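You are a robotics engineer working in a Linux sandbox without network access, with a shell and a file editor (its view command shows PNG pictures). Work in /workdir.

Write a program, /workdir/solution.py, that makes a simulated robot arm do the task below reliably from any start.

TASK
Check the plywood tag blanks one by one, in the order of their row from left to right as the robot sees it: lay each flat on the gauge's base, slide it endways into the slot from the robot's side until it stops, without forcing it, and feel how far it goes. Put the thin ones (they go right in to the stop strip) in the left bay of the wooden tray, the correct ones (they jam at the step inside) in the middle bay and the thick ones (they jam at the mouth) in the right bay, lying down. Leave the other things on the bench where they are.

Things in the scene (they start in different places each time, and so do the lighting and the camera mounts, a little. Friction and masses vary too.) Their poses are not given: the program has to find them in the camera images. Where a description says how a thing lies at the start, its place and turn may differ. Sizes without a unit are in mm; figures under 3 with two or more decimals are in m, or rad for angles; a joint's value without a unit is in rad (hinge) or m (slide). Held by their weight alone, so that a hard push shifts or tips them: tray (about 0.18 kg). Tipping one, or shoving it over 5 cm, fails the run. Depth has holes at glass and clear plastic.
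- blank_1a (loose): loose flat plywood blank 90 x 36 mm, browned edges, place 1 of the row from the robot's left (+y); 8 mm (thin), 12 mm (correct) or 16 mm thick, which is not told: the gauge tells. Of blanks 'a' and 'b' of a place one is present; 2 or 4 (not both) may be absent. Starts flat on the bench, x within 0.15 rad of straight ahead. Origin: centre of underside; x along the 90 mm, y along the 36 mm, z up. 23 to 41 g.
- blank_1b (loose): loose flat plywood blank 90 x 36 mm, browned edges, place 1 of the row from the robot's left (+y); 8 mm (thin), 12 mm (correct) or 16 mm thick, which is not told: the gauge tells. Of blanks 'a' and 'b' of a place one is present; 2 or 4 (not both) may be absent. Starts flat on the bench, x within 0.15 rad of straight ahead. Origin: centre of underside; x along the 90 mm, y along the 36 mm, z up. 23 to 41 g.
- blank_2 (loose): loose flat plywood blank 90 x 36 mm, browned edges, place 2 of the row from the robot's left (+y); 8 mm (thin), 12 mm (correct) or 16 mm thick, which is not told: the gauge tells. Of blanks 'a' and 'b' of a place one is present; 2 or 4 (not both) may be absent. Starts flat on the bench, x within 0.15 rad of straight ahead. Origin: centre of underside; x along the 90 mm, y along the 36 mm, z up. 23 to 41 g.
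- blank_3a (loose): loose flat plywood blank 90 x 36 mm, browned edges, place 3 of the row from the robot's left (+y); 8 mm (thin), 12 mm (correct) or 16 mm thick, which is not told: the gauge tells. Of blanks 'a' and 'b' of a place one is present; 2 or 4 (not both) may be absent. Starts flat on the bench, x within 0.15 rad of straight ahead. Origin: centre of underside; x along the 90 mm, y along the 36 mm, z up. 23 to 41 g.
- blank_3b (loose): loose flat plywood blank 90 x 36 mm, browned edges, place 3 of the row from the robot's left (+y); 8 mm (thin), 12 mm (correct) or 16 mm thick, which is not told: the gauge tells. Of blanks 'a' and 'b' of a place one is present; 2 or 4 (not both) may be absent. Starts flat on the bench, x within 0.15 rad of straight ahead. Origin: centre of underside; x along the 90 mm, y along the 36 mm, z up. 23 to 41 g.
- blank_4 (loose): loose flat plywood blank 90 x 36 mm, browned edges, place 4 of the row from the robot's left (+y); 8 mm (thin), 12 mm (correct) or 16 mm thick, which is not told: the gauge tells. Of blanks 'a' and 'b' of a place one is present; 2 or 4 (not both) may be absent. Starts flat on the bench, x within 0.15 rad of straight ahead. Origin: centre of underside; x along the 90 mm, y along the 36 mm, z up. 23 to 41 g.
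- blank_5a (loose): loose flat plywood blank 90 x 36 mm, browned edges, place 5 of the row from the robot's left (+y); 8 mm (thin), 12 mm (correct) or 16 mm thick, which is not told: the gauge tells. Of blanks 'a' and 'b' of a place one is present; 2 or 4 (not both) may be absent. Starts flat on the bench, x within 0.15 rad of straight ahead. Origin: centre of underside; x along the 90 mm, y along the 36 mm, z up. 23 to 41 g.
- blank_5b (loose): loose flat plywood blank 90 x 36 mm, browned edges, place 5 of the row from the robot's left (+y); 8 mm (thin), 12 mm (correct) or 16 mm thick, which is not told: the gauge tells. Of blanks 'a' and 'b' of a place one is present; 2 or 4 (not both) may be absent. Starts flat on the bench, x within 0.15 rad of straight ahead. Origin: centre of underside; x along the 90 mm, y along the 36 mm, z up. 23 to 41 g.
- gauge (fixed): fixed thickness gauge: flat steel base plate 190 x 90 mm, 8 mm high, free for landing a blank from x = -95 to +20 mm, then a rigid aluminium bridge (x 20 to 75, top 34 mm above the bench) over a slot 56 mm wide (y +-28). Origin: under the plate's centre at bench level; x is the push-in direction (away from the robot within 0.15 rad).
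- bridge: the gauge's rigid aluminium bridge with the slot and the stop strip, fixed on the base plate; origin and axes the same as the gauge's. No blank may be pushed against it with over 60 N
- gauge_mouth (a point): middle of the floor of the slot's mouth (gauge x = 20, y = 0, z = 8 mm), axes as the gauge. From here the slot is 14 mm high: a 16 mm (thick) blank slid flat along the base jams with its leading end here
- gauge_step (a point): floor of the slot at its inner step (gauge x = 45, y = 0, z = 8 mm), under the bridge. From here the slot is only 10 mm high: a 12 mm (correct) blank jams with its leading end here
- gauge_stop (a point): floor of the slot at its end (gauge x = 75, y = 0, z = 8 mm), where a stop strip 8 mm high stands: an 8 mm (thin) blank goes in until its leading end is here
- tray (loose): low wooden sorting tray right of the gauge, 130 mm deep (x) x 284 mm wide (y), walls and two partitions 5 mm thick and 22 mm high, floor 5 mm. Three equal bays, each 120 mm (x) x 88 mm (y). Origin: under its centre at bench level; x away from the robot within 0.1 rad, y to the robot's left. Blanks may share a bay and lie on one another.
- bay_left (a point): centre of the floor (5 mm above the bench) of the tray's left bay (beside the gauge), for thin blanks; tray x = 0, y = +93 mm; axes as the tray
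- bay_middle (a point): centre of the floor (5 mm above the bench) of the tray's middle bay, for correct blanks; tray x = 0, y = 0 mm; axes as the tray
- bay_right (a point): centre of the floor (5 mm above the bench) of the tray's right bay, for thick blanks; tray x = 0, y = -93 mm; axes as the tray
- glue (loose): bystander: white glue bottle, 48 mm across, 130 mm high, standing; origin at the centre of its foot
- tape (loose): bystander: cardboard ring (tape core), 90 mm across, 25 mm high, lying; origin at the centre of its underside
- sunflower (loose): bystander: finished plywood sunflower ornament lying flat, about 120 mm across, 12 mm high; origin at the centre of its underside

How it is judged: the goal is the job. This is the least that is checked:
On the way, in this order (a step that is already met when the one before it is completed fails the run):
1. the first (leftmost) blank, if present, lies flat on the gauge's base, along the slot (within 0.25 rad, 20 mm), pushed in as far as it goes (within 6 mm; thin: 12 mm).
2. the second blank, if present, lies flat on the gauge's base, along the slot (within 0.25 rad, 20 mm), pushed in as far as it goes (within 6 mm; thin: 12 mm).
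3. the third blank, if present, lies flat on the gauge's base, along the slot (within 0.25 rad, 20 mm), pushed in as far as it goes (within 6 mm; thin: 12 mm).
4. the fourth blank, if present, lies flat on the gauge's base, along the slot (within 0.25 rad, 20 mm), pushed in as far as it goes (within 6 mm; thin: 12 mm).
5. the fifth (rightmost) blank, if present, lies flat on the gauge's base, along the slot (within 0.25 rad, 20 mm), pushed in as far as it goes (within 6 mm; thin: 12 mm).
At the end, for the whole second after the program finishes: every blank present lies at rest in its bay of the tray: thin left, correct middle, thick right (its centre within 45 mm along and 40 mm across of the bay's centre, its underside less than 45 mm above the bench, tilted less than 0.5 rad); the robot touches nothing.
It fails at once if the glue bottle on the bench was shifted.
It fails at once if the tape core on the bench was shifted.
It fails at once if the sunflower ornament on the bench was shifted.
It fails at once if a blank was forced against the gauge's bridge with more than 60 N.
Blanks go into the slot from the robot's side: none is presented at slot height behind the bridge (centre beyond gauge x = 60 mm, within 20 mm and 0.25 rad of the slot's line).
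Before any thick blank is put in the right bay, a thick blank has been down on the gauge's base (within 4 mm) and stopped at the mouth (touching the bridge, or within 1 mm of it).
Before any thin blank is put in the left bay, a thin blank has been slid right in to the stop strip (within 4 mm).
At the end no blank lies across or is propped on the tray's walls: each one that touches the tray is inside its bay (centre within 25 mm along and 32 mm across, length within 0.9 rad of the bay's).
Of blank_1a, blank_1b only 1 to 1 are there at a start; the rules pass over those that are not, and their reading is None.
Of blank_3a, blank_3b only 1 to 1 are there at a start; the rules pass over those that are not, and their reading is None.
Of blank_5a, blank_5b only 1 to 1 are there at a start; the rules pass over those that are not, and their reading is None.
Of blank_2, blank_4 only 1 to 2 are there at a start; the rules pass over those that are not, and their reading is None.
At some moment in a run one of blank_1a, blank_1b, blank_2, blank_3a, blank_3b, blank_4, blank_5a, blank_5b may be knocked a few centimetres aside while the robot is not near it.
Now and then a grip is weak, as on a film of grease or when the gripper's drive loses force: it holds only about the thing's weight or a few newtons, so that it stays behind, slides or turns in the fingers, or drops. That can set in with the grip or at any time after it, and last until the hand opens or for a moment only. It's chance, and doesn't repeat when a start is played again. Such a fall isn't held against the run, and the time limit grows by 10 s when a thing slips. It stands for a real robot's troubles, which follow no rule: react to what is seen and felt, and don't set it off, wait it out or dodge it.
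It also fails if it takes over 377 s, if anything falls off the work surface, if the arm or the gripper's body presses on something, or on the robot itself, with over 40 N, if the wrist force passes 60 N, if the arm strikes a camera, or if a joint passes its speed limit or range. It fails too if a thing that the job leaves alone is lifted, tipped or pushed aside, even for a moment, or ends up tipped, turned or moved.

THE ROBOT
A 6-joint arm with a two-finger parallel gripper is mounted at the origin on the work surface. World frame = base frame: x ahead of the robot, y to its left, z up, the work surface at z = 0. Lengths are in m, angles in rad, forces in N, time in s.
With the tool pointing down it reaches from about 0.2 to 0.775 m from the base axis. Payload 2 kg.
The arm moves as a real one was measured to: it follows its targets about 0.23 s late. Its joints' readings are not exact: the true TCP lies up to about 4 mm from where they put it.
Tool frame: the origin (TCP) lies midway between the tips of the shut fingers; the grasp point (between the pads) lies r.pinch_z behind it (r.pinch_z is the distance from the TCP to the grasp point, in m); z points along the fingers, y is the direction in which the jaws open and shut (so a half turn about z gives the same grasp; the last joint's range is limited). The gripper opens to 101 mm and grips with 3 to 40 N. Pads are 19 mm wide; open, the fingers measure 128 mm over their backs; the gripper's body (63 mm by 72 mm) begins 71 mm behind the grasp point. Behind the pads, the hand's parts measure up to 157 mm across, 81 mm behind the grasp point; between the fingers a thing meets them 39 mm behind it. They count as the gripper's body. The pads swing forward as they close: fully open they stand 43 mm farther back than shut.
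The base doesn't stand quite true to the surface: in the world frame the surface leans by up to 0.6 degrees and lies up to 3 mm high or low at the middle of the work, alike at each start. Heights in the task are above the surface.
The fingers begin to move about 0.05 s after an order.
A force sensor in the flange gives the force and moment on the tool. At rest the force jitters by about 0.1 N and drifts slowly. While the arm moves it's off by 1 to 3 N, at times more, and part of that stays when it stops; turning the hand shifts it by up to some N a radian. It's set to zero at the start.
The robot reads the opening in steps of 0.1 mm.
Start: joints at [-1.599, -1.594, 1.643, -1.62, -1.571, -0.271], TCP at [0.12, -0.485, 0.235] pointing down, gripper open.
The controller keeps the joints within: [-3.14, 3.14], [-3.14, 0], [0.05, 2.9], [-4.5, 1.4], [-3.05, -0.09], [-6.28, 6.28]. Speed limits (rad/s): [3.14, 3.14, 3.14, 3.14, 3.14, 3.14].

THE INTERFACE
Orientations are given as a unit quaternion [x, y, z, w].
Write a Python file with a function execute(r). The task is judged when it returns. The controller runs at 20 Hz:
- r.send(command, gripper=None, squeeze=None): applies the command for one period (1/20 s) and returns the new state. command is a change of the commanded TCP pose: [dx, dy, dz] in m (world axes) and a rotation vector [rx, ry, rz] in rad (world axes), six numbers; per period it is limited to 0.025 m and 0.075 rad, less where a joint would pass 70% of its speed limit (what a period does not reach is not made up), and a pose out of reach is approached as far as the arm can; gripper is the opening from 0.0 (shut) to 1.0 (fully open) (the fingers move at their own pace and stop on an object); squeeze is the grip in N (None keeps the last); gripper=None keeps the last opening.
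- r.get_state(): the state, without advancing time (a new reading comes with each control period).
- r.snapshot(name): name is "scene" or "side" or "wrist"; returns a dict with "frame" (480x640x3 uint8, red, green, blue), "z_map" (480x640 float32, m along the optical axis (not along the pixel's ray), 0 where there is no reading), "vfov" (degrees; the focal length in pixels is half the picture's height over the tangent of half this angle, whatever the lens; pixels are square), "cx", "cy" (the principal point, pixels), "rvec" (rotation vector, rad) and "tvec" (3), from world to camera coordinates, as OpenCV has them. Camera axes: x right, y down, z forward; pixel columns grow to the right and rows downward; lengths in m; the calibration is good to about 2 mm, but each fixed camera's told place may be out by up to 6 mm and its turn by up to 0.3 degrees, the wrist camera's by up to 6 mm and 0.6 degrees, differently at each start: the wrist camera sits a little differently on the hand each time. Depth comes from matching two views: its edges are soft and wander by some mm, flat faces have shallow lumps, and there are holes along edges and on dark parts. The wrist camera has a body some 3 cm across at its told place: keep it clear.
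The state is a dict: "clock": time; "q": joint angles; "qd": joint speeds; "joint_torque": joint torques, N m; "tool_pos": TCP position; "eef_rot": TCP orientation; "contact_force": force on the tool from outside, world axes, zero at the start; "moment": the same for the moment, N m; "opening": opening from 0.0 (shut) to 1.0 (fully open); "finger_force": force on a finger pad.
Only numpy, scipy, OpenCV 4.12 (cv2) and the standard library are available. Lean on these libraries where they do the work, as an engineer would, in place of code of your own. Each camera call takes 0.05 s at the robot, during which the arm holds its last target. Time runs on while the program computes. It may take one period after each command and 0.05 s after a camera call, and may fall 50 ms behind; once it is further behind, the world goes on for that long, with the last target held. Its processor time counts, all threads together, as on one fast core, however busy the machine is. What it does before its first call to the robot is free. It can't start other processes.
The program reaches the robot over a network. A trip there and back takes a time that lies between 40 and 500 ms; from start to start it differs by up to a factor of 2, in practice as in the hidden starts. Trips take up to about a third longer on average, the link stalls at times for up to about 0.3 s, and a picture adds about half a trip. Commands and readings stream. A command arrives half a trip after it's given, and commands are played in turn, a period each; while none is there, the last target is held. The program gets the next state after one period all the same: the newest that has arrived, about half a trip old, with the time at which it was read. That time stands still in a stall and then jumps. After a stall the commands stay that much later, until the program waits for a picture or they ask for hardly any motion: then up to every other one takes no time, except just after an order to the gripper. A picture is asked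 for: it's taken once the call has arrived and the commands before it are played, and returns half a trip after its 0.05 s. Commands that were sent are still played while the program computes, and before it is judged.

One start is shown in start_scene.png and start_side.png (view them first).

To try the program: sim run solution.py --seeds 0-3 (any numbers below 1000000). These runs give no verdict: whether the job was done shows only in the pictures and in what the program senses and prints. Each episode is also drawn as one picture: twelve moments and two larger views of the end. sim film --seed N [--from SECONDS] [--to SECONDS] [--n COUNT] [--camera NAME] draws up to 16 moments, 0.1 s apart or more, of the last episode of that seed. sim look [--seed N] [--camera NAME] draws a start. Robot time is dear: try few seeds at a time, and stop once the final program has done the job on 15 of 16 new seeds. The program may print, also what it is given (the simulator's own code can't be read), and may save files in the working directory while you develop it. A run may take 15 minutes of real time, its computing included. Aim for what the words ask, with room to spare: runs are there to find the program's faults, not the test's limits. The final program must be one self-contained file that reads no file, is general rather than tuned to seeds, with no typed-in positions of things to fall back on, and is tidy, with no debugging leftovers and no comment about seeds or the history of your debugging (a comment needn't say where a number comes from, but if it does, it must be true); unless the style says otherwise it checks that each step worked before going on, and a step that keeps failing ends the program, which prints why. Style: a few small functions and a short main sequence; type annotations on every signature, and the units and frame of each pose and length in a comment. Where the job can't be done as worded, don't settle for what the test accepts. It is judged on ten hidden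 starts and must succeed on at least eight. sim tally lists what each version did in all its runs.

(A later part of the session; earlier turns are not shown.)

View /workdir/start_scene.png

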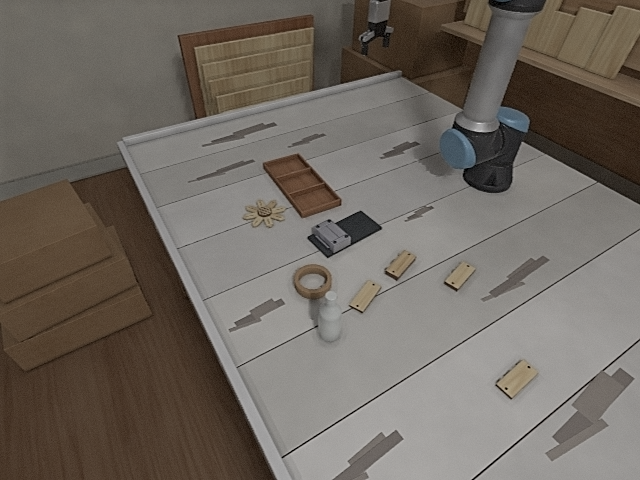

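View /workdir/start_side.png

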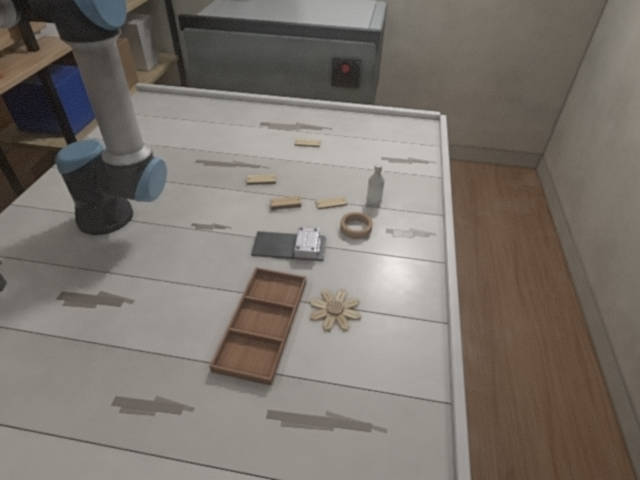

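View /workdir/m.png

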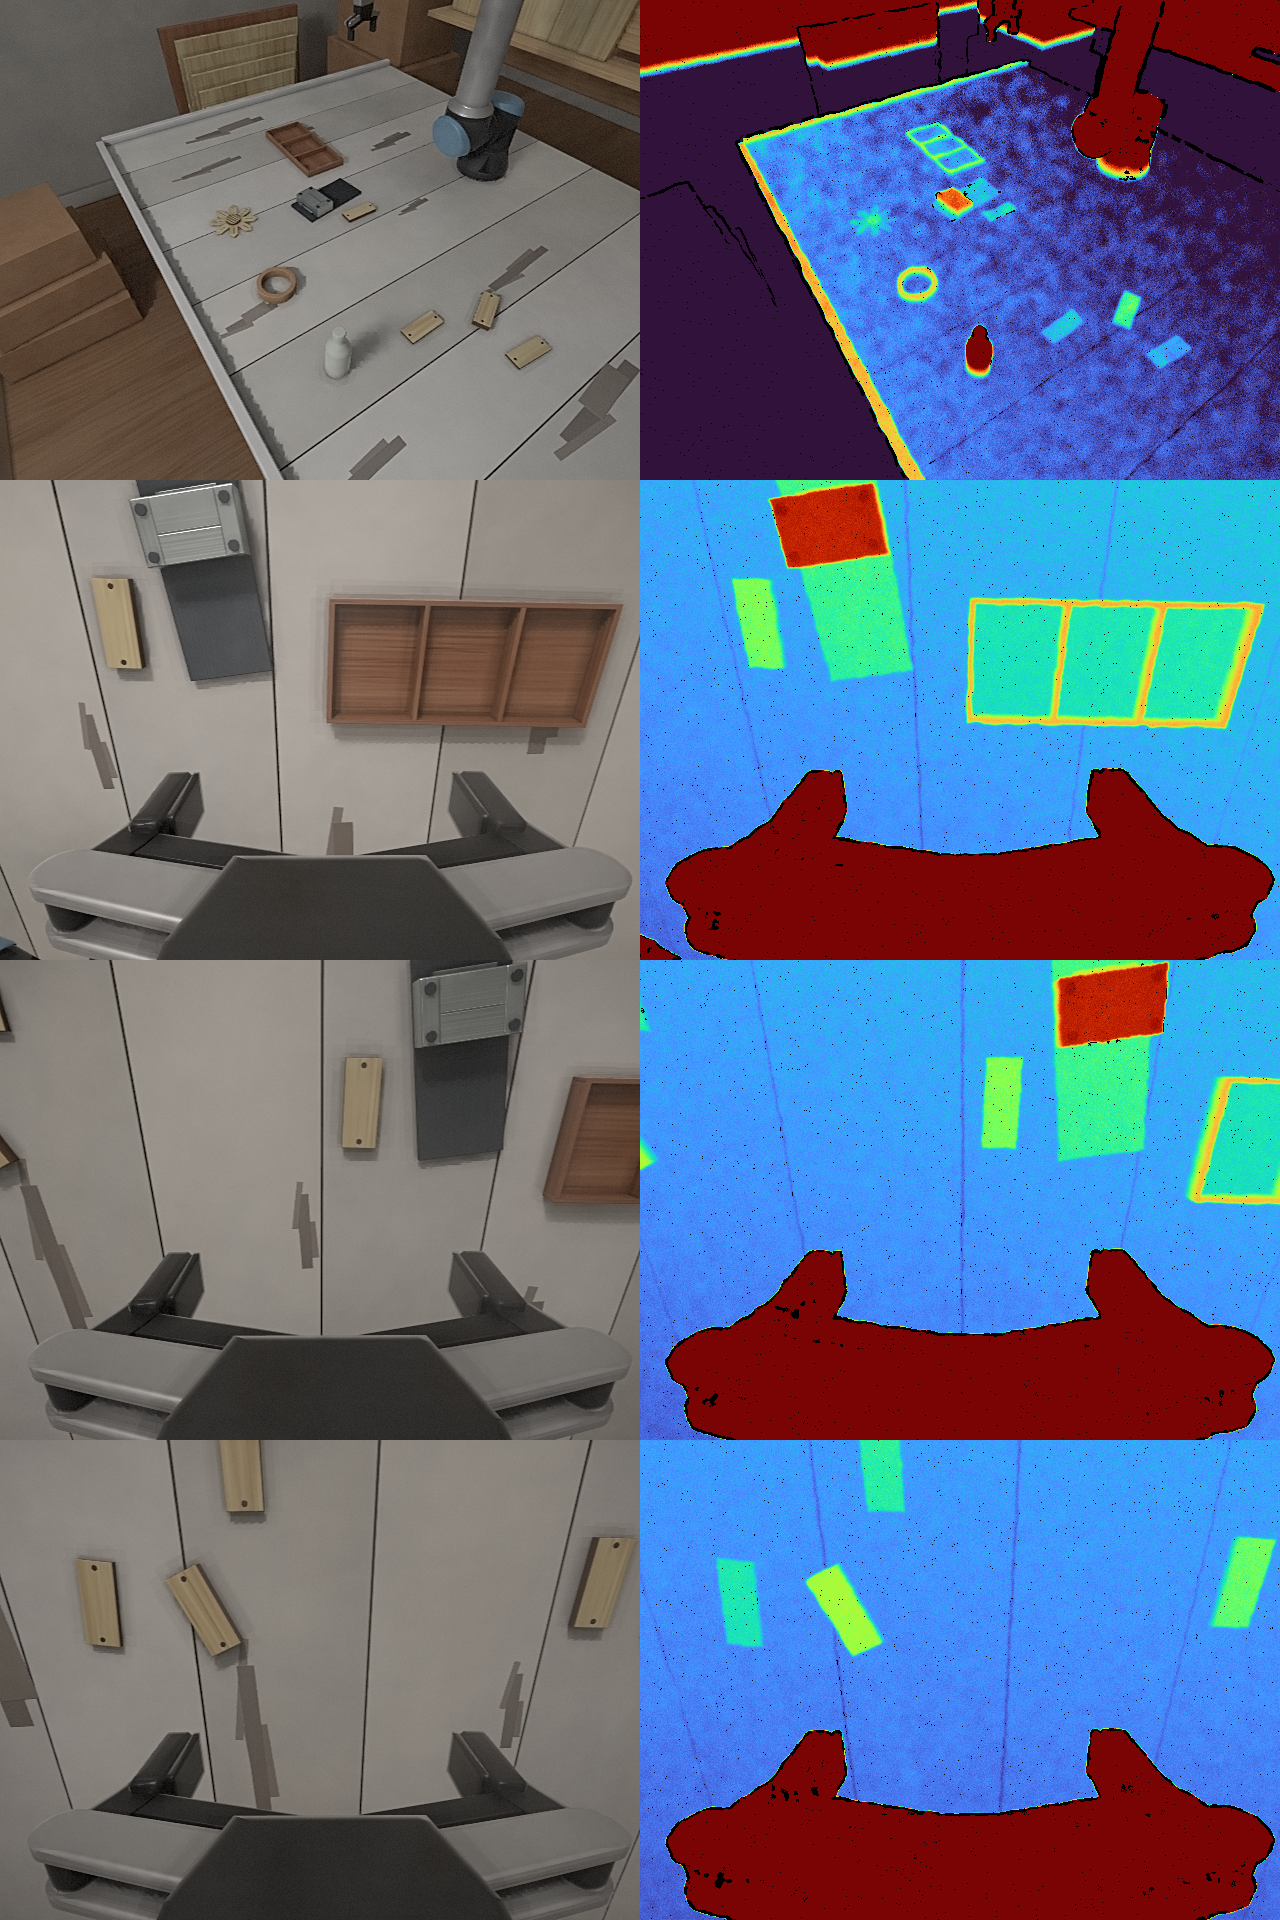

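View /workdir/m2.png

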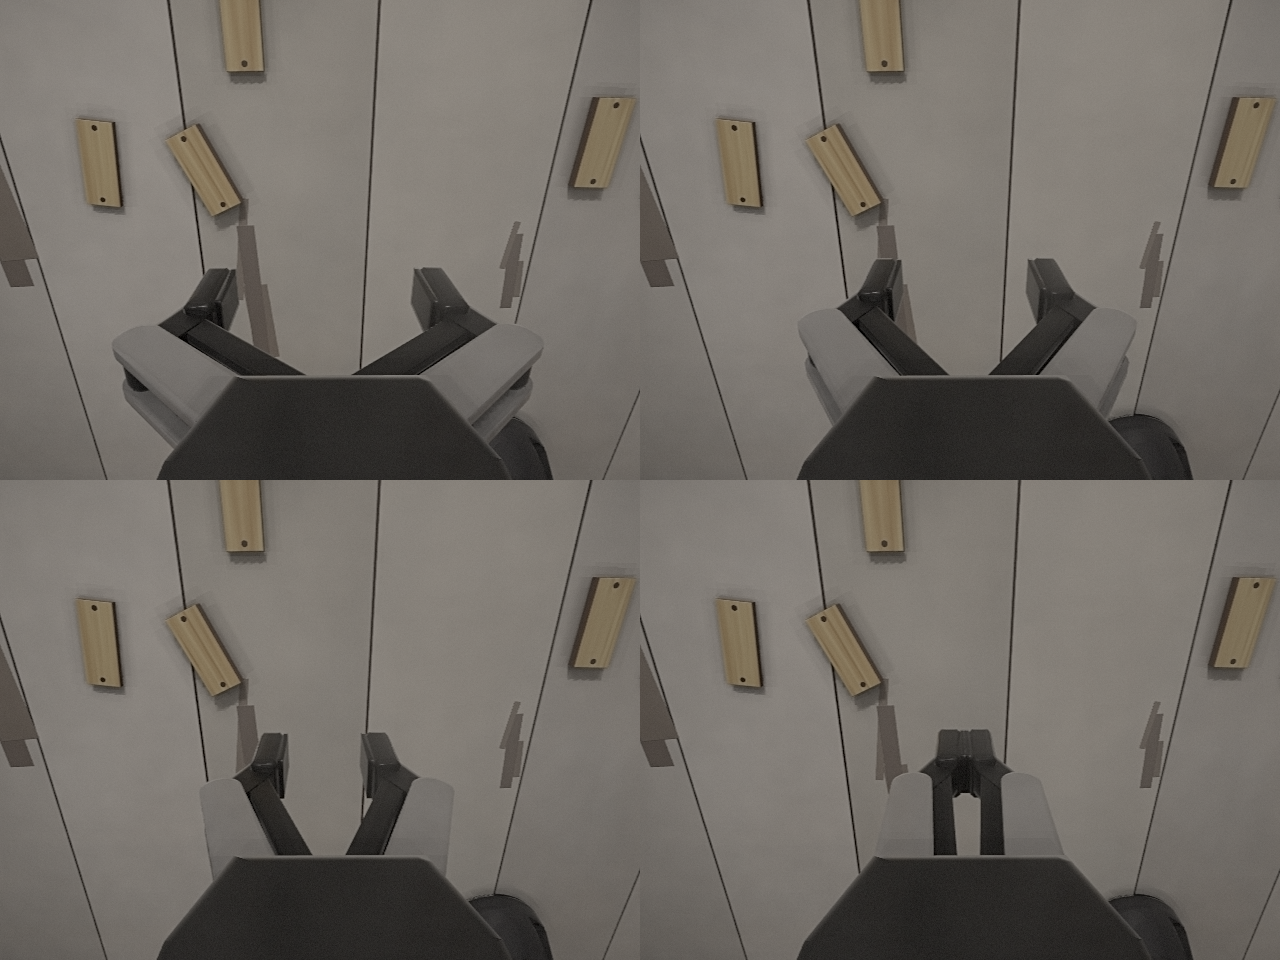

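```bash
cd /workdir; mkdir -p s; cat > probe2.py <<'E'
import numpy as np, pickle, os
def execute(r):
    o={n:r.snapshot(n) for n in('scene','side','wrist')}; o['s']=r.get_state(); print(o['s']['clock'])
    import time
    pickle.dump(o,open('s/%d.pk'%int(o['scene']['vfov']*1e6),'wb')); print(int(o['scene']['vfov']*1e6))
E
time sim run probe2.py --seeds 0-23 | grep -v -e peaks -e printed -e drawn | paste - - -
cat > u.py <<'E'
import numpy as np,cv2,pickle
from scipy.spatial.transform import Rotation as R
def cloud(p):
    f=240/np.tan(np.radians(p['vfov'])/2);v,u=np.mgrid[:480,:640];z=p['z_map']
    X=np.stack([(u-p['cx'])/f*z,(v-p['cy'])/f*z,z],-1);return (X-np.ravel(p['tvec']))@R.from_rotvec(np.ravel(p['rvec'])).as_matrix()
E
python3 -c "
from u import *
o=pickle.load(open('d/p0.pk','rb'))
import itertools
ims=[]
for i in (5,6,7,8,9,10):
    n,p,s=o[i];W=cloud(p);T=(W-s['tool_pos'])@R.from_quat(s['eef_rot']).as_matrix();m=(p['z_map']>0)&(T[...,2]<0.03);T=T[m]*1000;c=p['frame'][m]
    im=np.full((500,900,3),255,'u1')
    for a,off in ((1,330),(0,780)):
        u=(T[:,a]*4+off).astype(int).clip(0,899);v=(T[:,2]*4+440).astype(int).clip(0,499);im[v,u]=c
        cv2.line(im,(off,0),(off,499),(0,0,255))
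    cv2.line(im,(0,440),(899,440),(0,0,255));ims.append(im)
    print(s['opening']*101,np.percentile(T[:,2],[99,99.8,99.95]))
cv2.imwrite('m.png',np.vstack([np.hstack(ims[i:i+2]) for i in (0,2,4)]))
"
```

View /workdir/m.png

```text
seed 0: ran (2.02 s)	    0.6417	    62361303
seed 1: ran (2.05 s)	    0.6833	    62361303
seed 2: ran (2.18 s)	    0.8083	    62361303
seed 3: ran (1.93 s)	    0.5833	    62361303
seed 4: ran (2.12 s)	    0.7167	    62361303
seed 5: ran (2.32 s)	    0.925	    62361303
seed 6: ran (2.23 s)	    0.8333	    62361303
seed 7: ran (2.08 s)	    0.7167	    62361303
seed 8: ran (2.23 s)	    0.85	    62361303
seed 9: ran (2.02 s)	    0.6417	    62361303
seed 10: ran (2.29 s)	    0.9083	    62361303
seed 11: ran (2.02 s)	    0.6667	    62361303
seed 12: ran (2.03 s)	    0.675	    62361303
seed 13: ran (2.17 s)	    0.775	    62361303
seed 14: ran (2.02 s)	    0.6583	    62361303
seed 15: ran (1.97 s)	    0.6167	    62361303
seed 16: ran (2.31 s)	    0.8333	    62361303
seed 17: ran (2.25 s)	    0.8583	    62361303
seed 18: ran (2.07 s)	    0.7083	    62361303
seed 19: ran (2.23 s)	    0.8417	    62361303
seed 20: ran (2.25 s)	    0.8583	    62361303
seed 21: ran (2.28 s)	    0.8917	    62361303
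seed 22: ran (2.15 s)	    0.775	    62361303
seed 23: ran (1.92 s)	    0.575	    62361303
24 run		
101.03206349206349 [-49.75391672 -26.03224095  -2.6506439 ]
80.85310515873016 [-29.65649295  -6.13005481  14.22225892]
60.536875 [-21.14842033  -5.28646737  13.37698198]
50.51603174603174 [-17.0949929    6.01032718  21.0700889 ]
36.37703373015872 [-14.47256289   4.46058307  20.43409178]
-0.0 [-12.926642     1.2168618   19.89806487]

real	0m20.155s
user	0m0.029s
sys	0m0.005s
```

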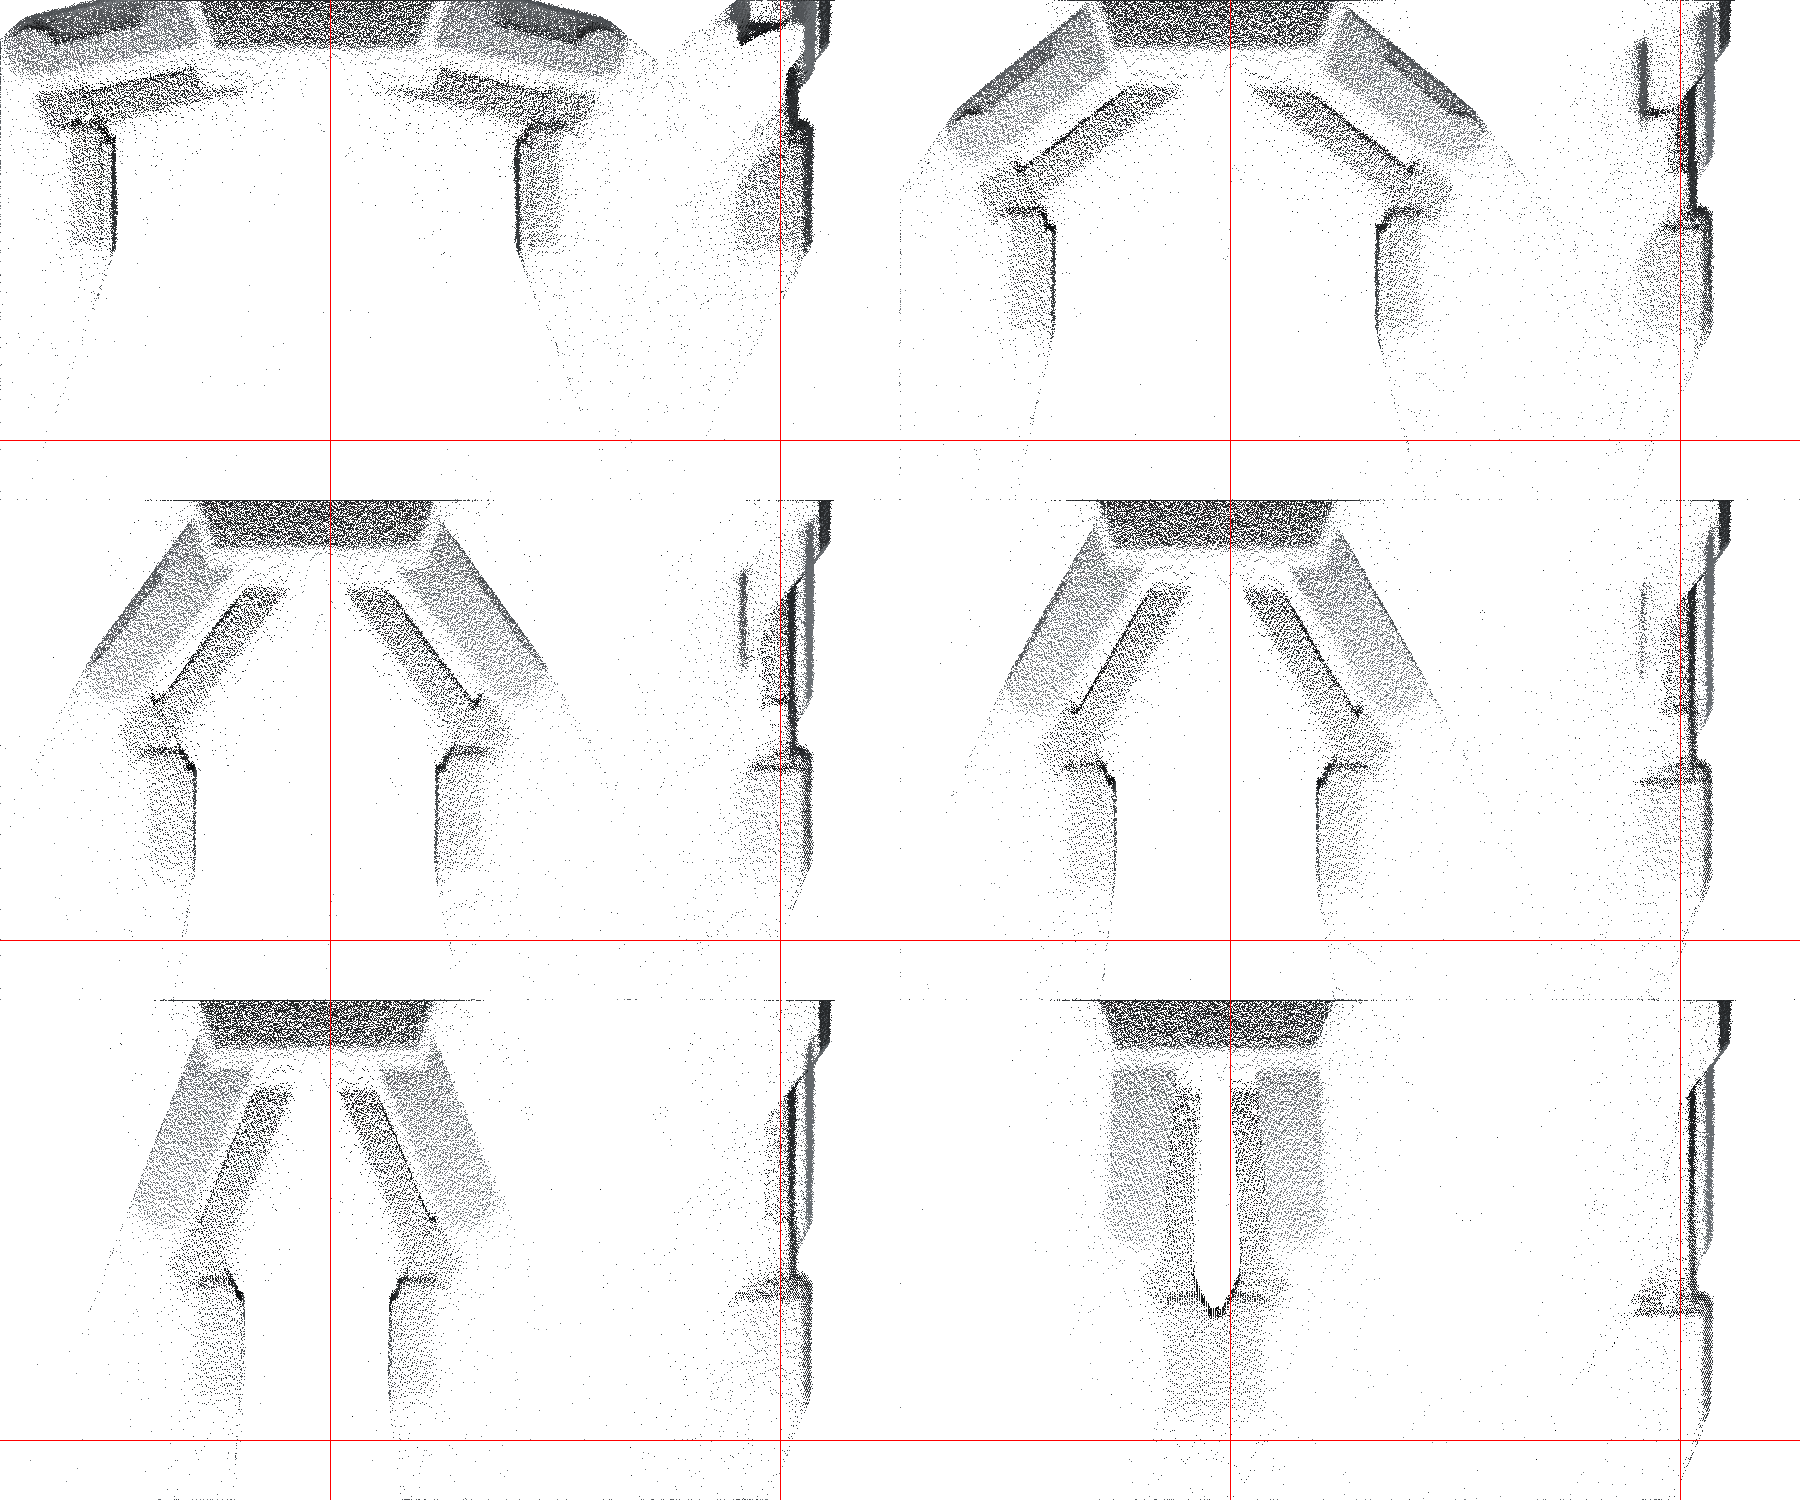

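```bash
cd /workdir; rm s/*; sed -i "s/int(o\['scene'\]\['vfov'\]\*1e6)/int(abs(o['scene']['tvec'][0])*1e7)/g" probe2.py; sim run probe2.py --seeds 0-19 | grep -v -e peaks -e printed -e drawn | paste - - - | tee ids.txt; awk '/seed/{gsub(":","",$2); system("mv s/"$7".pk s/s"$2".pk")}' ids.txt; ls s
cat > v1.py <<'E'
from u import *
ims=[]
for i in range(20):
    o=pickle.load(open(f's/s{i}.pk','rb'));p=o['scene']
    W=cloud(p);m=(W[...,0]>.2)&(W[...,0]<.75)&(abs(W[...,1])<.55)&(abs(W[...,2])<.012)
    X=W[m]
    for t in (.02,.005,.003):
        A=np.c_[X[:,:2],np.ones(len(X))];c=np.linalg.lstsq(A,X[:,2],rcond=None)[0];X=X[abs(A@c-X[:,2])<t]
    print(i,c.round(4))
    xs,ys=np.meshgrid(np.arange(.85,.2,-.002),np.arange(.7,-.58,-.002),indexing='ij')
    P=np.stack([xs,ys,c[0]*xs+c[1]*ys+c[2]+.01],-1)@R.from_rotvec(p['rvec']).as_matrix().T+p['tvec'];f=240/np.tan(np.radians(p['vfov'])/2)
    im=cv2.remap(p['frame'][...,::-1],(P[...,0]/P[...,2]*f+p['cx']).astype('f4'),(P[...,1]/P[...,2]*f+p['cy']).astype('f4'),1)
    for y in np.arange(-.5,.7,.1): cv2.circle(im,(int((.7-y)/.002),225),2,(0,0,255),-1)
    for x in np.arange(.3,.8,.1): cv2.circle(im,(350,int((.85-x)/.002)),2,(255,0,0),-1)
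    cv2.putText(im,str(i),(5,20),0,.7,(0,0,255),2);ims.append(im)
ims.append(im*0)
cv2.imwrite('m.png',np.vstack([np.hstack(ims[i:i+3]) for i in range(0,21,3)]))
E
python3 v1.py
```

View /workdir/m.png

```text
seed 0: ran (2.02 s)	    0.6417	    5134899
seed 1: ran (2.05 s)	    0.6833	    5037067
seed 2: ran (2.18 s)	    0.8083	    5285494
seed 3: ran (1.93 s)	    0.5833	    5293823
seed 4: ran (2.12 s)	    0.7167	    4833616
seed 5: ran (2.32 s)	    0.925	    5501804
seed 6: ran (2.23 s)	    0.8333	    5108413
seed 7: ran (2.08 s)	    0.7167	    5250378
seed 8: ran (2.23 s)	    0.85	    5072392
seed 9: ran (2.02 s)	    0.6417	    5315696
seed 10: ran (2.29 s)	    0.9083	    5385506
seed 11: ran (2.02 s)	    0.6667	    5083148
seed 12: ran (2.03 s)	    0.675	    5433586
seed 13: ran (2.17 s)	    0.775	    4866256
seed 14: ran (2.02 s)	    0.6583	    5383070
seed 15: ran (1.97 s)	    0.6167	    5203071
seed 16: ran (2.31 s)	    0.8333	    5319189
seed 17: ran (2.25 s)	    0.8583	    4924668
seed 18: ran (2.07 s)	    0.7083	    5104900
seed 19: ran (2.23 s)	    0.8417	    5091296
20 run		
s0.pk
s1.pk
s10.pk
s11.pk
s12.pk
s13.pk
s14.pk
s15.pk
s16.pk
s17.pk
s18.pk
s19.pk
s2.pk
s3.pk
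s4.pk
s5.pk
s6.pk
s7.pk
s8.pk
s9.pk
0 [ 0.0041 -0.0007 -0.0012]
1 [ 0.0081 -0.0034 -0.0087]
2 [ 0.0044 -0.0017 -0.0111]
3 [ 0.0093 -0.0065 -0.0092]
4 [ 0.0044 -0.0051  0.0013]
5 [ 0.0055 -0.0081 -0.0011]
6 [ 0.0115 -0.0032 -0.007 ]
7 [ 0.0057 -0.0039 -0.0032]
8 [ 0.0115 -0.0084 -0.0068]
9 [ 0.0105 -0.0006 -0.0075]
10 [ 0.0117 -0.0021 -0.0084]
11 [ 0.0066 -0.0061 -0.0072]
12 [ 0.012  -0.0076 -0.0098]
13 [ 0.0108 -0.0051 -0.0076]
14 [ 0.0092 -0.0003 -0.0099]
15 [ 0.0088 -0.0016 -0.0113]
16 [ 0.0029 -0.0019 -0.0109]
17 [ 0.0106 -0.005  -0.0061]
18 [ 0.0115 -0.0023 -0.0119]
19 [ 0.0053 -0.004  -0.0033]
```

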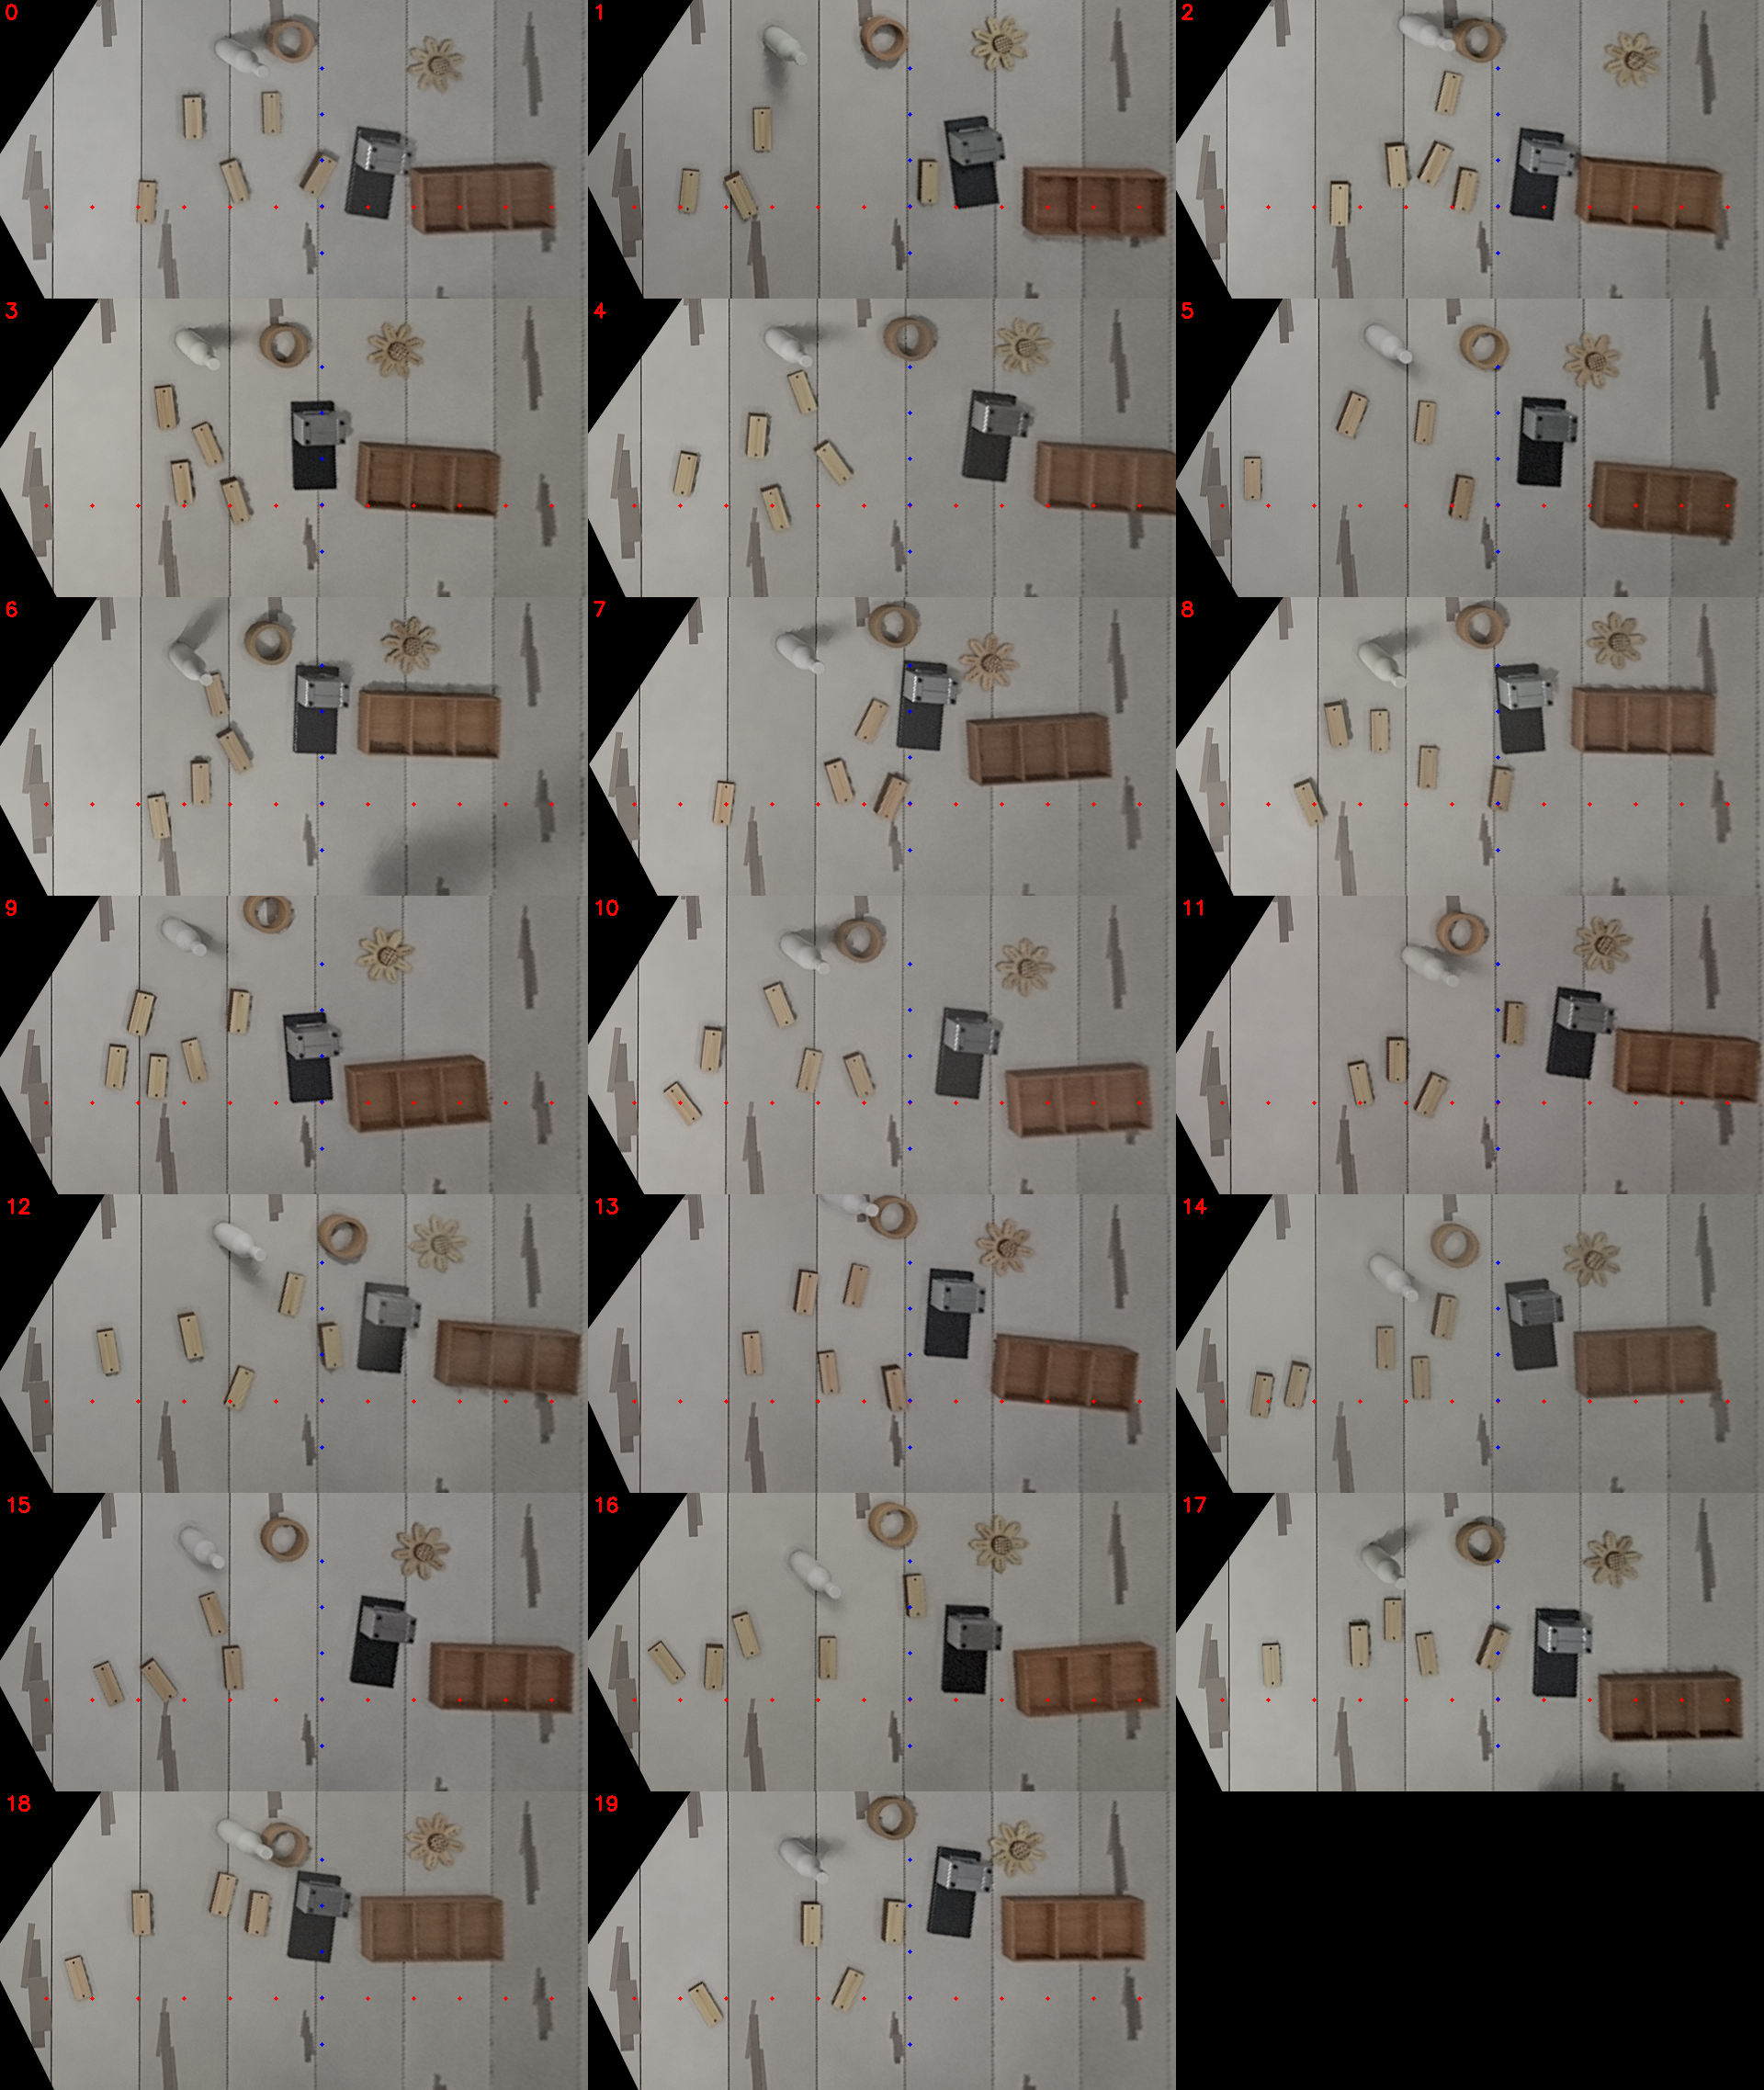

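```bash
cd /workdir; cat > v2.py <<'E'
from u import *
for i in range(20):
    o=pickle.load(open(f's/s{i}.pk','rb'))
    for cam in ('scene','side'):
        p=o[cam]
        W=cloud(p);ws=(W[...,0]>.25)&(W[...,0]<.8)&(abs(W[...,1])<.65)&(p['z_map']>0);m=ws&(abs(W[...,2])<.015)
        X=W[m]
        for t in (.02,.005,.003,.003):
            A=np.c_[X[:,:2],np.ones(len(X))];c=np.linalg.lstsq(A,X[:,2],rcond=None)[0];X=X[abs(A@c-X[:,2])<t]
        h=W[...,2]-W[...,:2]@c[:2]-c[2]
        F=cv2.GaussianBlur(p['frame'].astype('f4'),(0,0),.8);F/=np.median(F[m],0)
        sat=1-F[...,2]/F[...,0];gr=F[...,1]/F[...,0]
        n,l,st,_=cv2.connectedComponentsWithStats((ws&(sat>.15)&(h<.03)&(F[...,0]>.4)).astype('u1'))
        out=[]
        for k in range(1,n):
            if st[k,4]<60: continue
            e=cv2.erode((l==k).astype('u1'),np.ones((3,3)))>0
            if e.sum()<10: continue
            P=W[e];rc=cv2.minAreaRect(P[:,:2].astype('f4'))
            if max(rc[1])<.105 and min(rc[1])<.055 or max(rc[1])>.2: out.append((-P[:,1].mean(),'%s y%.0f h%.0f s%.2f g%.2f v%.2f'%('T' if max(rc[1])>.2 else 'b',P[:,1].mean()*1e3,np.median(h[e])*1e3,np.median(sat[e]),np.median(gr[e]),np.median(F[e][:,0]))))
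        print(i,cam[:2],c[:2].round(3),' | '.join(x for _,x in sorted(out)))
    p=o['wrist'];s=o['s'];T=((cloud(p)-s['tool_pos'])@R.from_quat(s['eef_rot']).as_matrix())[p['z_map']>0]*1000
    P=T[(T[:,2]>-68)&(T[:,2]<-54)&(abs(T[:,0])<25)&(abs(T[:,1])<75)]
    L,Rr=P[P[:,1]>0],P[P[:,1]<0]
    print('    pads',len(P),'x',np.percentile(L[:,0],75).round(1),np.percentile(Rr[:,0],75).round(1),'y',np.percentile(L[:,1],15).round(1),np.percentile(Rr[:,1],85).round(1))
E
python3 v2.py
```

```text
0 sc [ 0.004 -0.   ] b y382 h8 s0.24 g0.90 v1.01 | b y283 h16 s0.20 g0.92 v1.03 | b y190 h12 s0.22 g0.91 v0.99 | b y110 h9 s0.20 g0.92 v0.99 | b y13 h16 s0.22 g0.90 v0.95 | T y-338 h8 s0.37 g0.76 v0.63
0 si [ 0.003 -0.001] b y366 h7 s0.18 g0.91 v0.93 | b y179 h10 s0.17 g0.92 v1.09 | b y2 h15 s0.18 g0.92 v1.17 | T y-367 h5 s0.40 g0.74 v0.71
    pads 2744 x 6.8 6.8 y 52.4 -47.7
1 sc [ 0.008 -0.003] b y481 h8 s0.23 g0.93 v0.98 | b y371 h16 s0.25 g0.92 v0.96 | b y322 h8 s0.25 g0.92 v1.00 | b y-41 h10 s0.21 g0.93 v1.02 | T y-390 h8 s0.43 g0.72 v0.64
1 si [ 0.005 -0.006] b y475 h7 s0.19 g0.94 v1.01 | b y360 h14 s0.23 g0.92 v0.96 | b y318 h6 s0.22 g0.93 v1.03 | b y-49 h13 s0.21 g0.94 v1.05 | T y-419 h6 s0.41 g0.73 v0.71
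    pads 2761 x 7.2 7.1 y 46.7 -53.8
2 sc [ 0.007 -0.   ] b y345 h11 s0.19 g0.93 v1.11 | b y223 h16 s0.21 g0.92 v1.08 | b y139 h12 s0.23 g0.91 v1.00 | b y106 h8 s0.22 g0.92 v1.02 | b y70 h10 s0.23 g0.90 v0.99 | T y-316 h7 s0.42 g0.75 v0.65
2 si [ 0.011 -0.002] b y333 h9 s0.16 g0.94 v1.11 | b y212 h15 s0.17 g0.93 v1.27 | b y128 h11 s0.20 g0.92 v1.20 | b y99 h6 s0.16 g0.94 v1.27 | b y64 h10 s0.21 g0.92 v1.18 | T y-345 h6 s0.41 g0.76 v0.72
    pads 2730 x 4.4 5.1 y 51.7 -48.9
3 sc [ 0.009 -0.006] b y340 h12 s0.26 g0.89 v0.97 | b y304 h12 s0.23 g0.90 v1.01 | b y246 h7 s0.23 g0.90 v0.99 | b y192 h16 s0.23 g0.91 v0.97 | T y-221 h7 s0.40 g0.76 v0.60
3 si [ 0.009 -0.008] b y300 h9 s0.17 g0.92 v1.17 | b y243 h6 s0.18 g0.92 v1.17 | b y186 h14 s0.18 g0.92 v1.16 | T y-243 h6 s0.33 g0.80 v0.72
    pads 2787 x 9.6 9.9 y 51.1 -49.6
4 sc [ 0.004 -0.005] b y488 h12 s0.23 g0.92 v1.11 | b y336 h16 s0.21 g0.93 v1.08 | b y295 h12 s0.22 g0.92 v1.03 | b y235 h7 s0.21 g0.93 v1.04 | b y169 h12 s0.20 g0.94 v1.04 | T y-422 h8 s0.37 g0.77 v0.64
4 si [ 0.004 -0.002] b y279 h10 s0.16 g0.94 v1.12 | T y-448 h5 s0.33 g0.79 v0.72
    pads 2582 x 10.2 9.9 y 50.9 -49.6
5 sc [ 0.005 -0.008] b y534 h7 s0.22 g0.91 v1.06 | b y319 h15 s0.23 g0.90 v1.05 | b y158 h8 s0.23 g0.90 v1.02 | b y80 h11 s0.27 g0.87 v0.90 | T y-351 h8 s0.43 g0.75 v0.59
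5 si [ 0.009 -0.001] b y526 h6 s0.18 g0.93 v1.10 | b y314 h13 s0.21 g0.91 v1.14 | b y150 h7 s0.21 g0.91 v1.12 | b y74 h10 s0.25 g0.88 v1.01 | T y-374 h6 s0.37 g0.78 v0.69
    pads 2572 x 12.7 13.6 y 52.3 -48.5
6 sc [ 0.01  -0.003] b y352 h8 s0.19 g0.92 v1.07 | b y265 h11 s0.20 g0.91 v1.01 | b y227 h7 s0.21 g0.90 v0.94 | b y192 h16 s0.22 g0.90 v0.95 | T y-221 h6 s0.37 g0.78 v0.70
6 si [ 0.013 -0.004] b y257 h10 s0.16 g0.92 v1.06 | b y228 h6 s0.19 g0.91 v1.11 | b y190 h14 s0.19 g0.91 v1.12 | T y-241 h6 s0.36 g0.78 v0.81
    pads 2806 x 9.6 9.5 y 52.7 -47.8
7 sc [ 0.005 -0.003] b y405 h8 s0.24 g0.89 v1.10 | b y154 h11 s0.22 g0.89 v1.04 | b y81 h7 s0.22 g0.89 v1.01 | b y46 h16 s0.25 g0.87 v0.95 | b y42 h21 s0.27 g0.87 v0.72 | T y-268 h8 s0.35 g0.78 v0.60
7 si [ 0.008 -0.004] b y392 h6 s0.16 g0.92 v1.26 | b y138 h10 s0.17 g0.91 v1.23 | b y75 h7 s0.17 g0.92 v1.26 | b y31 h14 s0.21 g0.89 v1.17 | b y-2 h19 s0.17 g0.91 v0.65 | T y-300 h5 s0.31 g0.80 v0.72
    pads 2785 x 9.7 8.9 y 49.1 -51.4
8 sc [ 0.011 -0.008] b y410 h11 s0.21 g0.92 v1.00 | b y354 h17 s0.21 g0.91 v0.98 | b y259 h7 s0.19 g0.93 v1.00 | b y152 h8 s0.20 g0.92 v0.94 | b y45 h21 s0.27 g0.85 v0.75 | b y-3 h11 s0.21 g0.91 v0.87 | T y-306 h8 s0.34 g0.79 v0.64
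8 si [ 0.007 -0.007] b y21 h19 s0.18 g0.90 v0.70 | b y-22 h12 s0.17 g0.92 v1.05 | T y-336 h5 s0.28 g0.82 v0.73
    pads 2799 x 7.5 8.4 y 48.8 -51.8
9 sc [ 0.01 -0.  ] b y448 h11 s0.22 g0.93 v1.08 | b y396 h15 s0.22 g0.92 v1.09 | b y361 h12 s0.21 g0.93 v1.07 | b y277 h8 s0.23 g0.92 v1.02 | b y186 h15 s0.21 g0.93 v1.07 | b y118 h21 s0.29 g0.85 v0.81 | T y-196 h8 s0.41 g0.76 v0.62
9 si [0.005 0.001] b y435 h10 s0.18 g0.93 v1.14 | b y382 h13 s0.17 g0.94 v1.17 | b y346 h9 s0.17 g0.94 v1.16 | b y265 h7 s0.19 g0.93 v1.15 | b y169 h14 s0.18 g0.94 v1.19 | b y109 h18 s0.22 g0.88 v0.73 | T y-223 h6 s0.33 g0.80 v0.72
    pads 2838 x 9.4 9.5 y 53.3 -47.6
10 sc [ 0.012 -0.002] b y497 h8 s0.22 g0.91 v1.08 | b y434 h15 s0.21 g0.91 v1.08 | b y285 h12 s0.19 g0.92 v1.07 | b y220 h8 s0.21 g0.91 v1.01 | b y113 h12 s0.20 g0.92 v1.00 | T y-358 h8 s0.35 g0.78 v0.67
10 si [ 0.004 -0.001] b y100 h20 s0.18 g0.90 v0.69 | T y-381 h6 s0.33 g0.78 v0.72
    pads 2642 x 5.8 5.7 y 47.1 -53.4
11 sc [ 0.006 -0.005] b y299 h11 s0.20 g0.93 v1.01 | b y223 h15 s0.23 g0.91 v0.97 | b y148 h13 s0.22 g0.92 v0.93 | b y-34 h10 s0.26 g0.89 v0.87 | T y-400 h7 s0.45 g0.73 v0.60
11 si [ 0.008 -0.002] b y212 h16 s0.16 g0.94 v1.16 | b y140 h10 s0.17 g0.94 v1.10 | b y-43 h11 s0.18 g0.92 v1.05 | T y-418 h5 s0.37 g0.78 v0.69
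    pads 2659 x 4.4 4.7 y 52.3 -48.0
12 sc [ 0.012 -0.007] b y466 h13 s0.24 g0.92 v1.03 | b y288 h15 s0.24 g0.92 v1.03 | b y179 h7 s0.21 g0.93 v1.02 | b y66 h8 s0.24 g0.92 v1.01 | b y-13 h15 s0.21 g0.93 v0.99 | T y-396 h8 s0.34 g0.79 v0.63
12 si [ 0.007 -0.005] b y453 h12 s0.21 g0.92 v1.08 | b y277 h15 s0.22 g0.92 v1.10 | b y168 h8 s0.21 g0.93 v1.10 | b y56 h8 s0.22 g0.93 v1.10 | b y-23 h14 s0.22 g0.92 v1.09 | T y-427 h6 s0.43 g0.74 v0.66
    pads 2788 x 11.3 12.2 y 50.3 -50.2
13 sc [ 0.01  -0.004] b y343 h8 s0.23 g0.89 v1.02 | b y229 h16 s0.23 g0.88 v1.02 | b y177 h7 s0.22 g0.89 v0.99 | b y116 h8 s0.25 g0.87 v0.97 | b y40 h22 s0.31 g0.84 v0.78 | b y38 h16 s0.24 g0.88 v0.94 | T y-330 h7 s0.41 g0.75 v0.62
13 si [ 0.002 -0.004] b y332 h8 s0.20 g0.90 v1.12 | b y221 h15 s0.20 g0.90 v1.15 | b y166 h7 s0.21 g0.90 v1.09 | b y107 h7 s0.22 g0.89 v1.10 | b y27 h14 s0.22 g0.89 v1.05 | b y21 h20 s0.32 g0.83 v0.65 | T y-359 h6 s0.38 g0.77 v0.71
    pads 2840 x 9.4 9.6 y 53.5 -46.8
14 sc [0.009 0.   ] b y515 h12 s0.20 g0.92 v0.97 | b y441 h16 s0.19 g0.92 v0.97 | b y244 h8 s0.20 g0.92 v0.95 | b y166 h8 s0.19 g0.92 v0.94 | b y122 h16 s0.19 g0.92 v0.93 | T y-313 h8 s0.31 g0.81 v0.63
14 si [ 0.01  -0.006] b y224 h9 s0.20 g0.92 v1.05 | b y148 h7 s0.20 g0.92 v1.03 | b y99 h17 s0.19 g0.92 v1.06 | T y-348 h6 s0.34 g0.79 v0.72
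    pads 2826 x 6.7 7.2 y 52.3 -48.5
15 sc [ 0.009 -0.001] b y464 h8 s0.25 g0.89 v0.94 | b y356 h12 s0.26 g0.88 v0.92 | b y236 h7 s0.25 g0.89 v0.94 | b y196 h12 s0.24 g0.89 v0.93 | T y-381 h8 s0.42 g0.74 v0.63
15 si [ 0.006 -0.004] b y452 h8 s0.21 g0.91 v0.99 | b y344 h10 s0.22 g0.90 v0.99 | b y226 h8 s0.23 g0.90 v1.01 | b y184 h11 s0.23 g0.90 v1.00 | T y-409 h6 s0.38 g0.76 v0.72
    pads 2881 x 10.4 10.4 y 45.6 -55.1
16 sc [ 0.008 -0.001] b y531 h8 s0.23 g0.92 v0.98 | b y429 h16 s0.24 g0.91 v0.97 | b y358 h12 s0.22 g0.93 v1.02 | b y179 h7 s0.23 g0.91 v0.95 | b y-9 h12 s0.22 g0.92 v0.98 | T y-379 h8 s0.44 g0.73 v0.66
16 si [ 0.011 -0.004] b y511 h8 s0.19 g0.93 v1.08 | b y406 h16 s0.20 g0.92 v1.05 | b y338 h10 s0.19 g0.93 v1.04 | b y161 h8 s0.20 g0.93 v1.06 | b y25 h17 s0.36 g0.83 v0.57 | b y-27 h11 s0.21 g0.93 v1.09 | T y-410 h6 s0.42 g0.74 v0.76
    pads 2833 x 6.6 6.9 y 49.5 -50.6
17 sc [ 0.01  -0.004] b y492 h9 s0.19 g0.93 v1.06 | b y304 h16 s0.20 g0.93 v1.01 | b y228 h8 s0.21 g0.92 v0.98 | b y155 h8 s0.22 g0.91 v0.94 | b y12 h15 s0.22 g0.91 v0.91 | T y-361 h8 s0.39 g0.77 v0.57
17 si [ 0.008 -0.006] T y-400 h5 s0.33 g0.80 v0.69
    pads 2840 x 12.6 13.6 y 49.8 -50.8
18 sc [ 0.011 -0.002] b y529 h7 s0.22 g0.90 v1.10 | b y394 h16 s0.22 g0.89 v1.09 | b y218 h11 s0.22 g0.90 v1.07 | b y143 h15 s0.21 g0.90 v1.06 | T y-229 h8 s0.37 g0.78 v0.68
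18 si [0.008 0.   ] b y529 h6 s0.19 g0.91 v1.15 | b y394 h14 s0.21 g0.90 v1.23 | b y212 h11 s0.21 g0.90 v1.22 | b y141 h15 s0.21 g0.90 v1.23 | T y-252 h6 s0.37 g0.78 v0.78
    pads 2821 x 5.9 6.8 y 51.6 -48.7
19 sc [ 0.005 -0.003] b y445 h9 s0.24 g0.92 v1.07 | b y220 h15 s0.22 g0.93 v1.07 | b y134 h7 s0.22 g0.93 v1.01 | b y47 h21 s0.29 g0.86 v0.71 | b y38 h14 s0.21 g0.93 v1.04 | T y-344 h8 s0.43 g0.74 v0.68
19 si [ 0.008 -0.004] b y433 h7 s0.18 g0.94 v1.17 | b y205 h15 s0.16 g0.94 v1.26 | b y126 h6 s0.20 g0.93 v1.16 | b y27 h16 s0.17 g0.94 v1.21 | b y23 h19 s0.32 g0.84 v0.57 | T y-376 h6 s0.36 g0.77 v0.79
    pads 2798 x 7.6 8.7 y 47.6 -52.7
```

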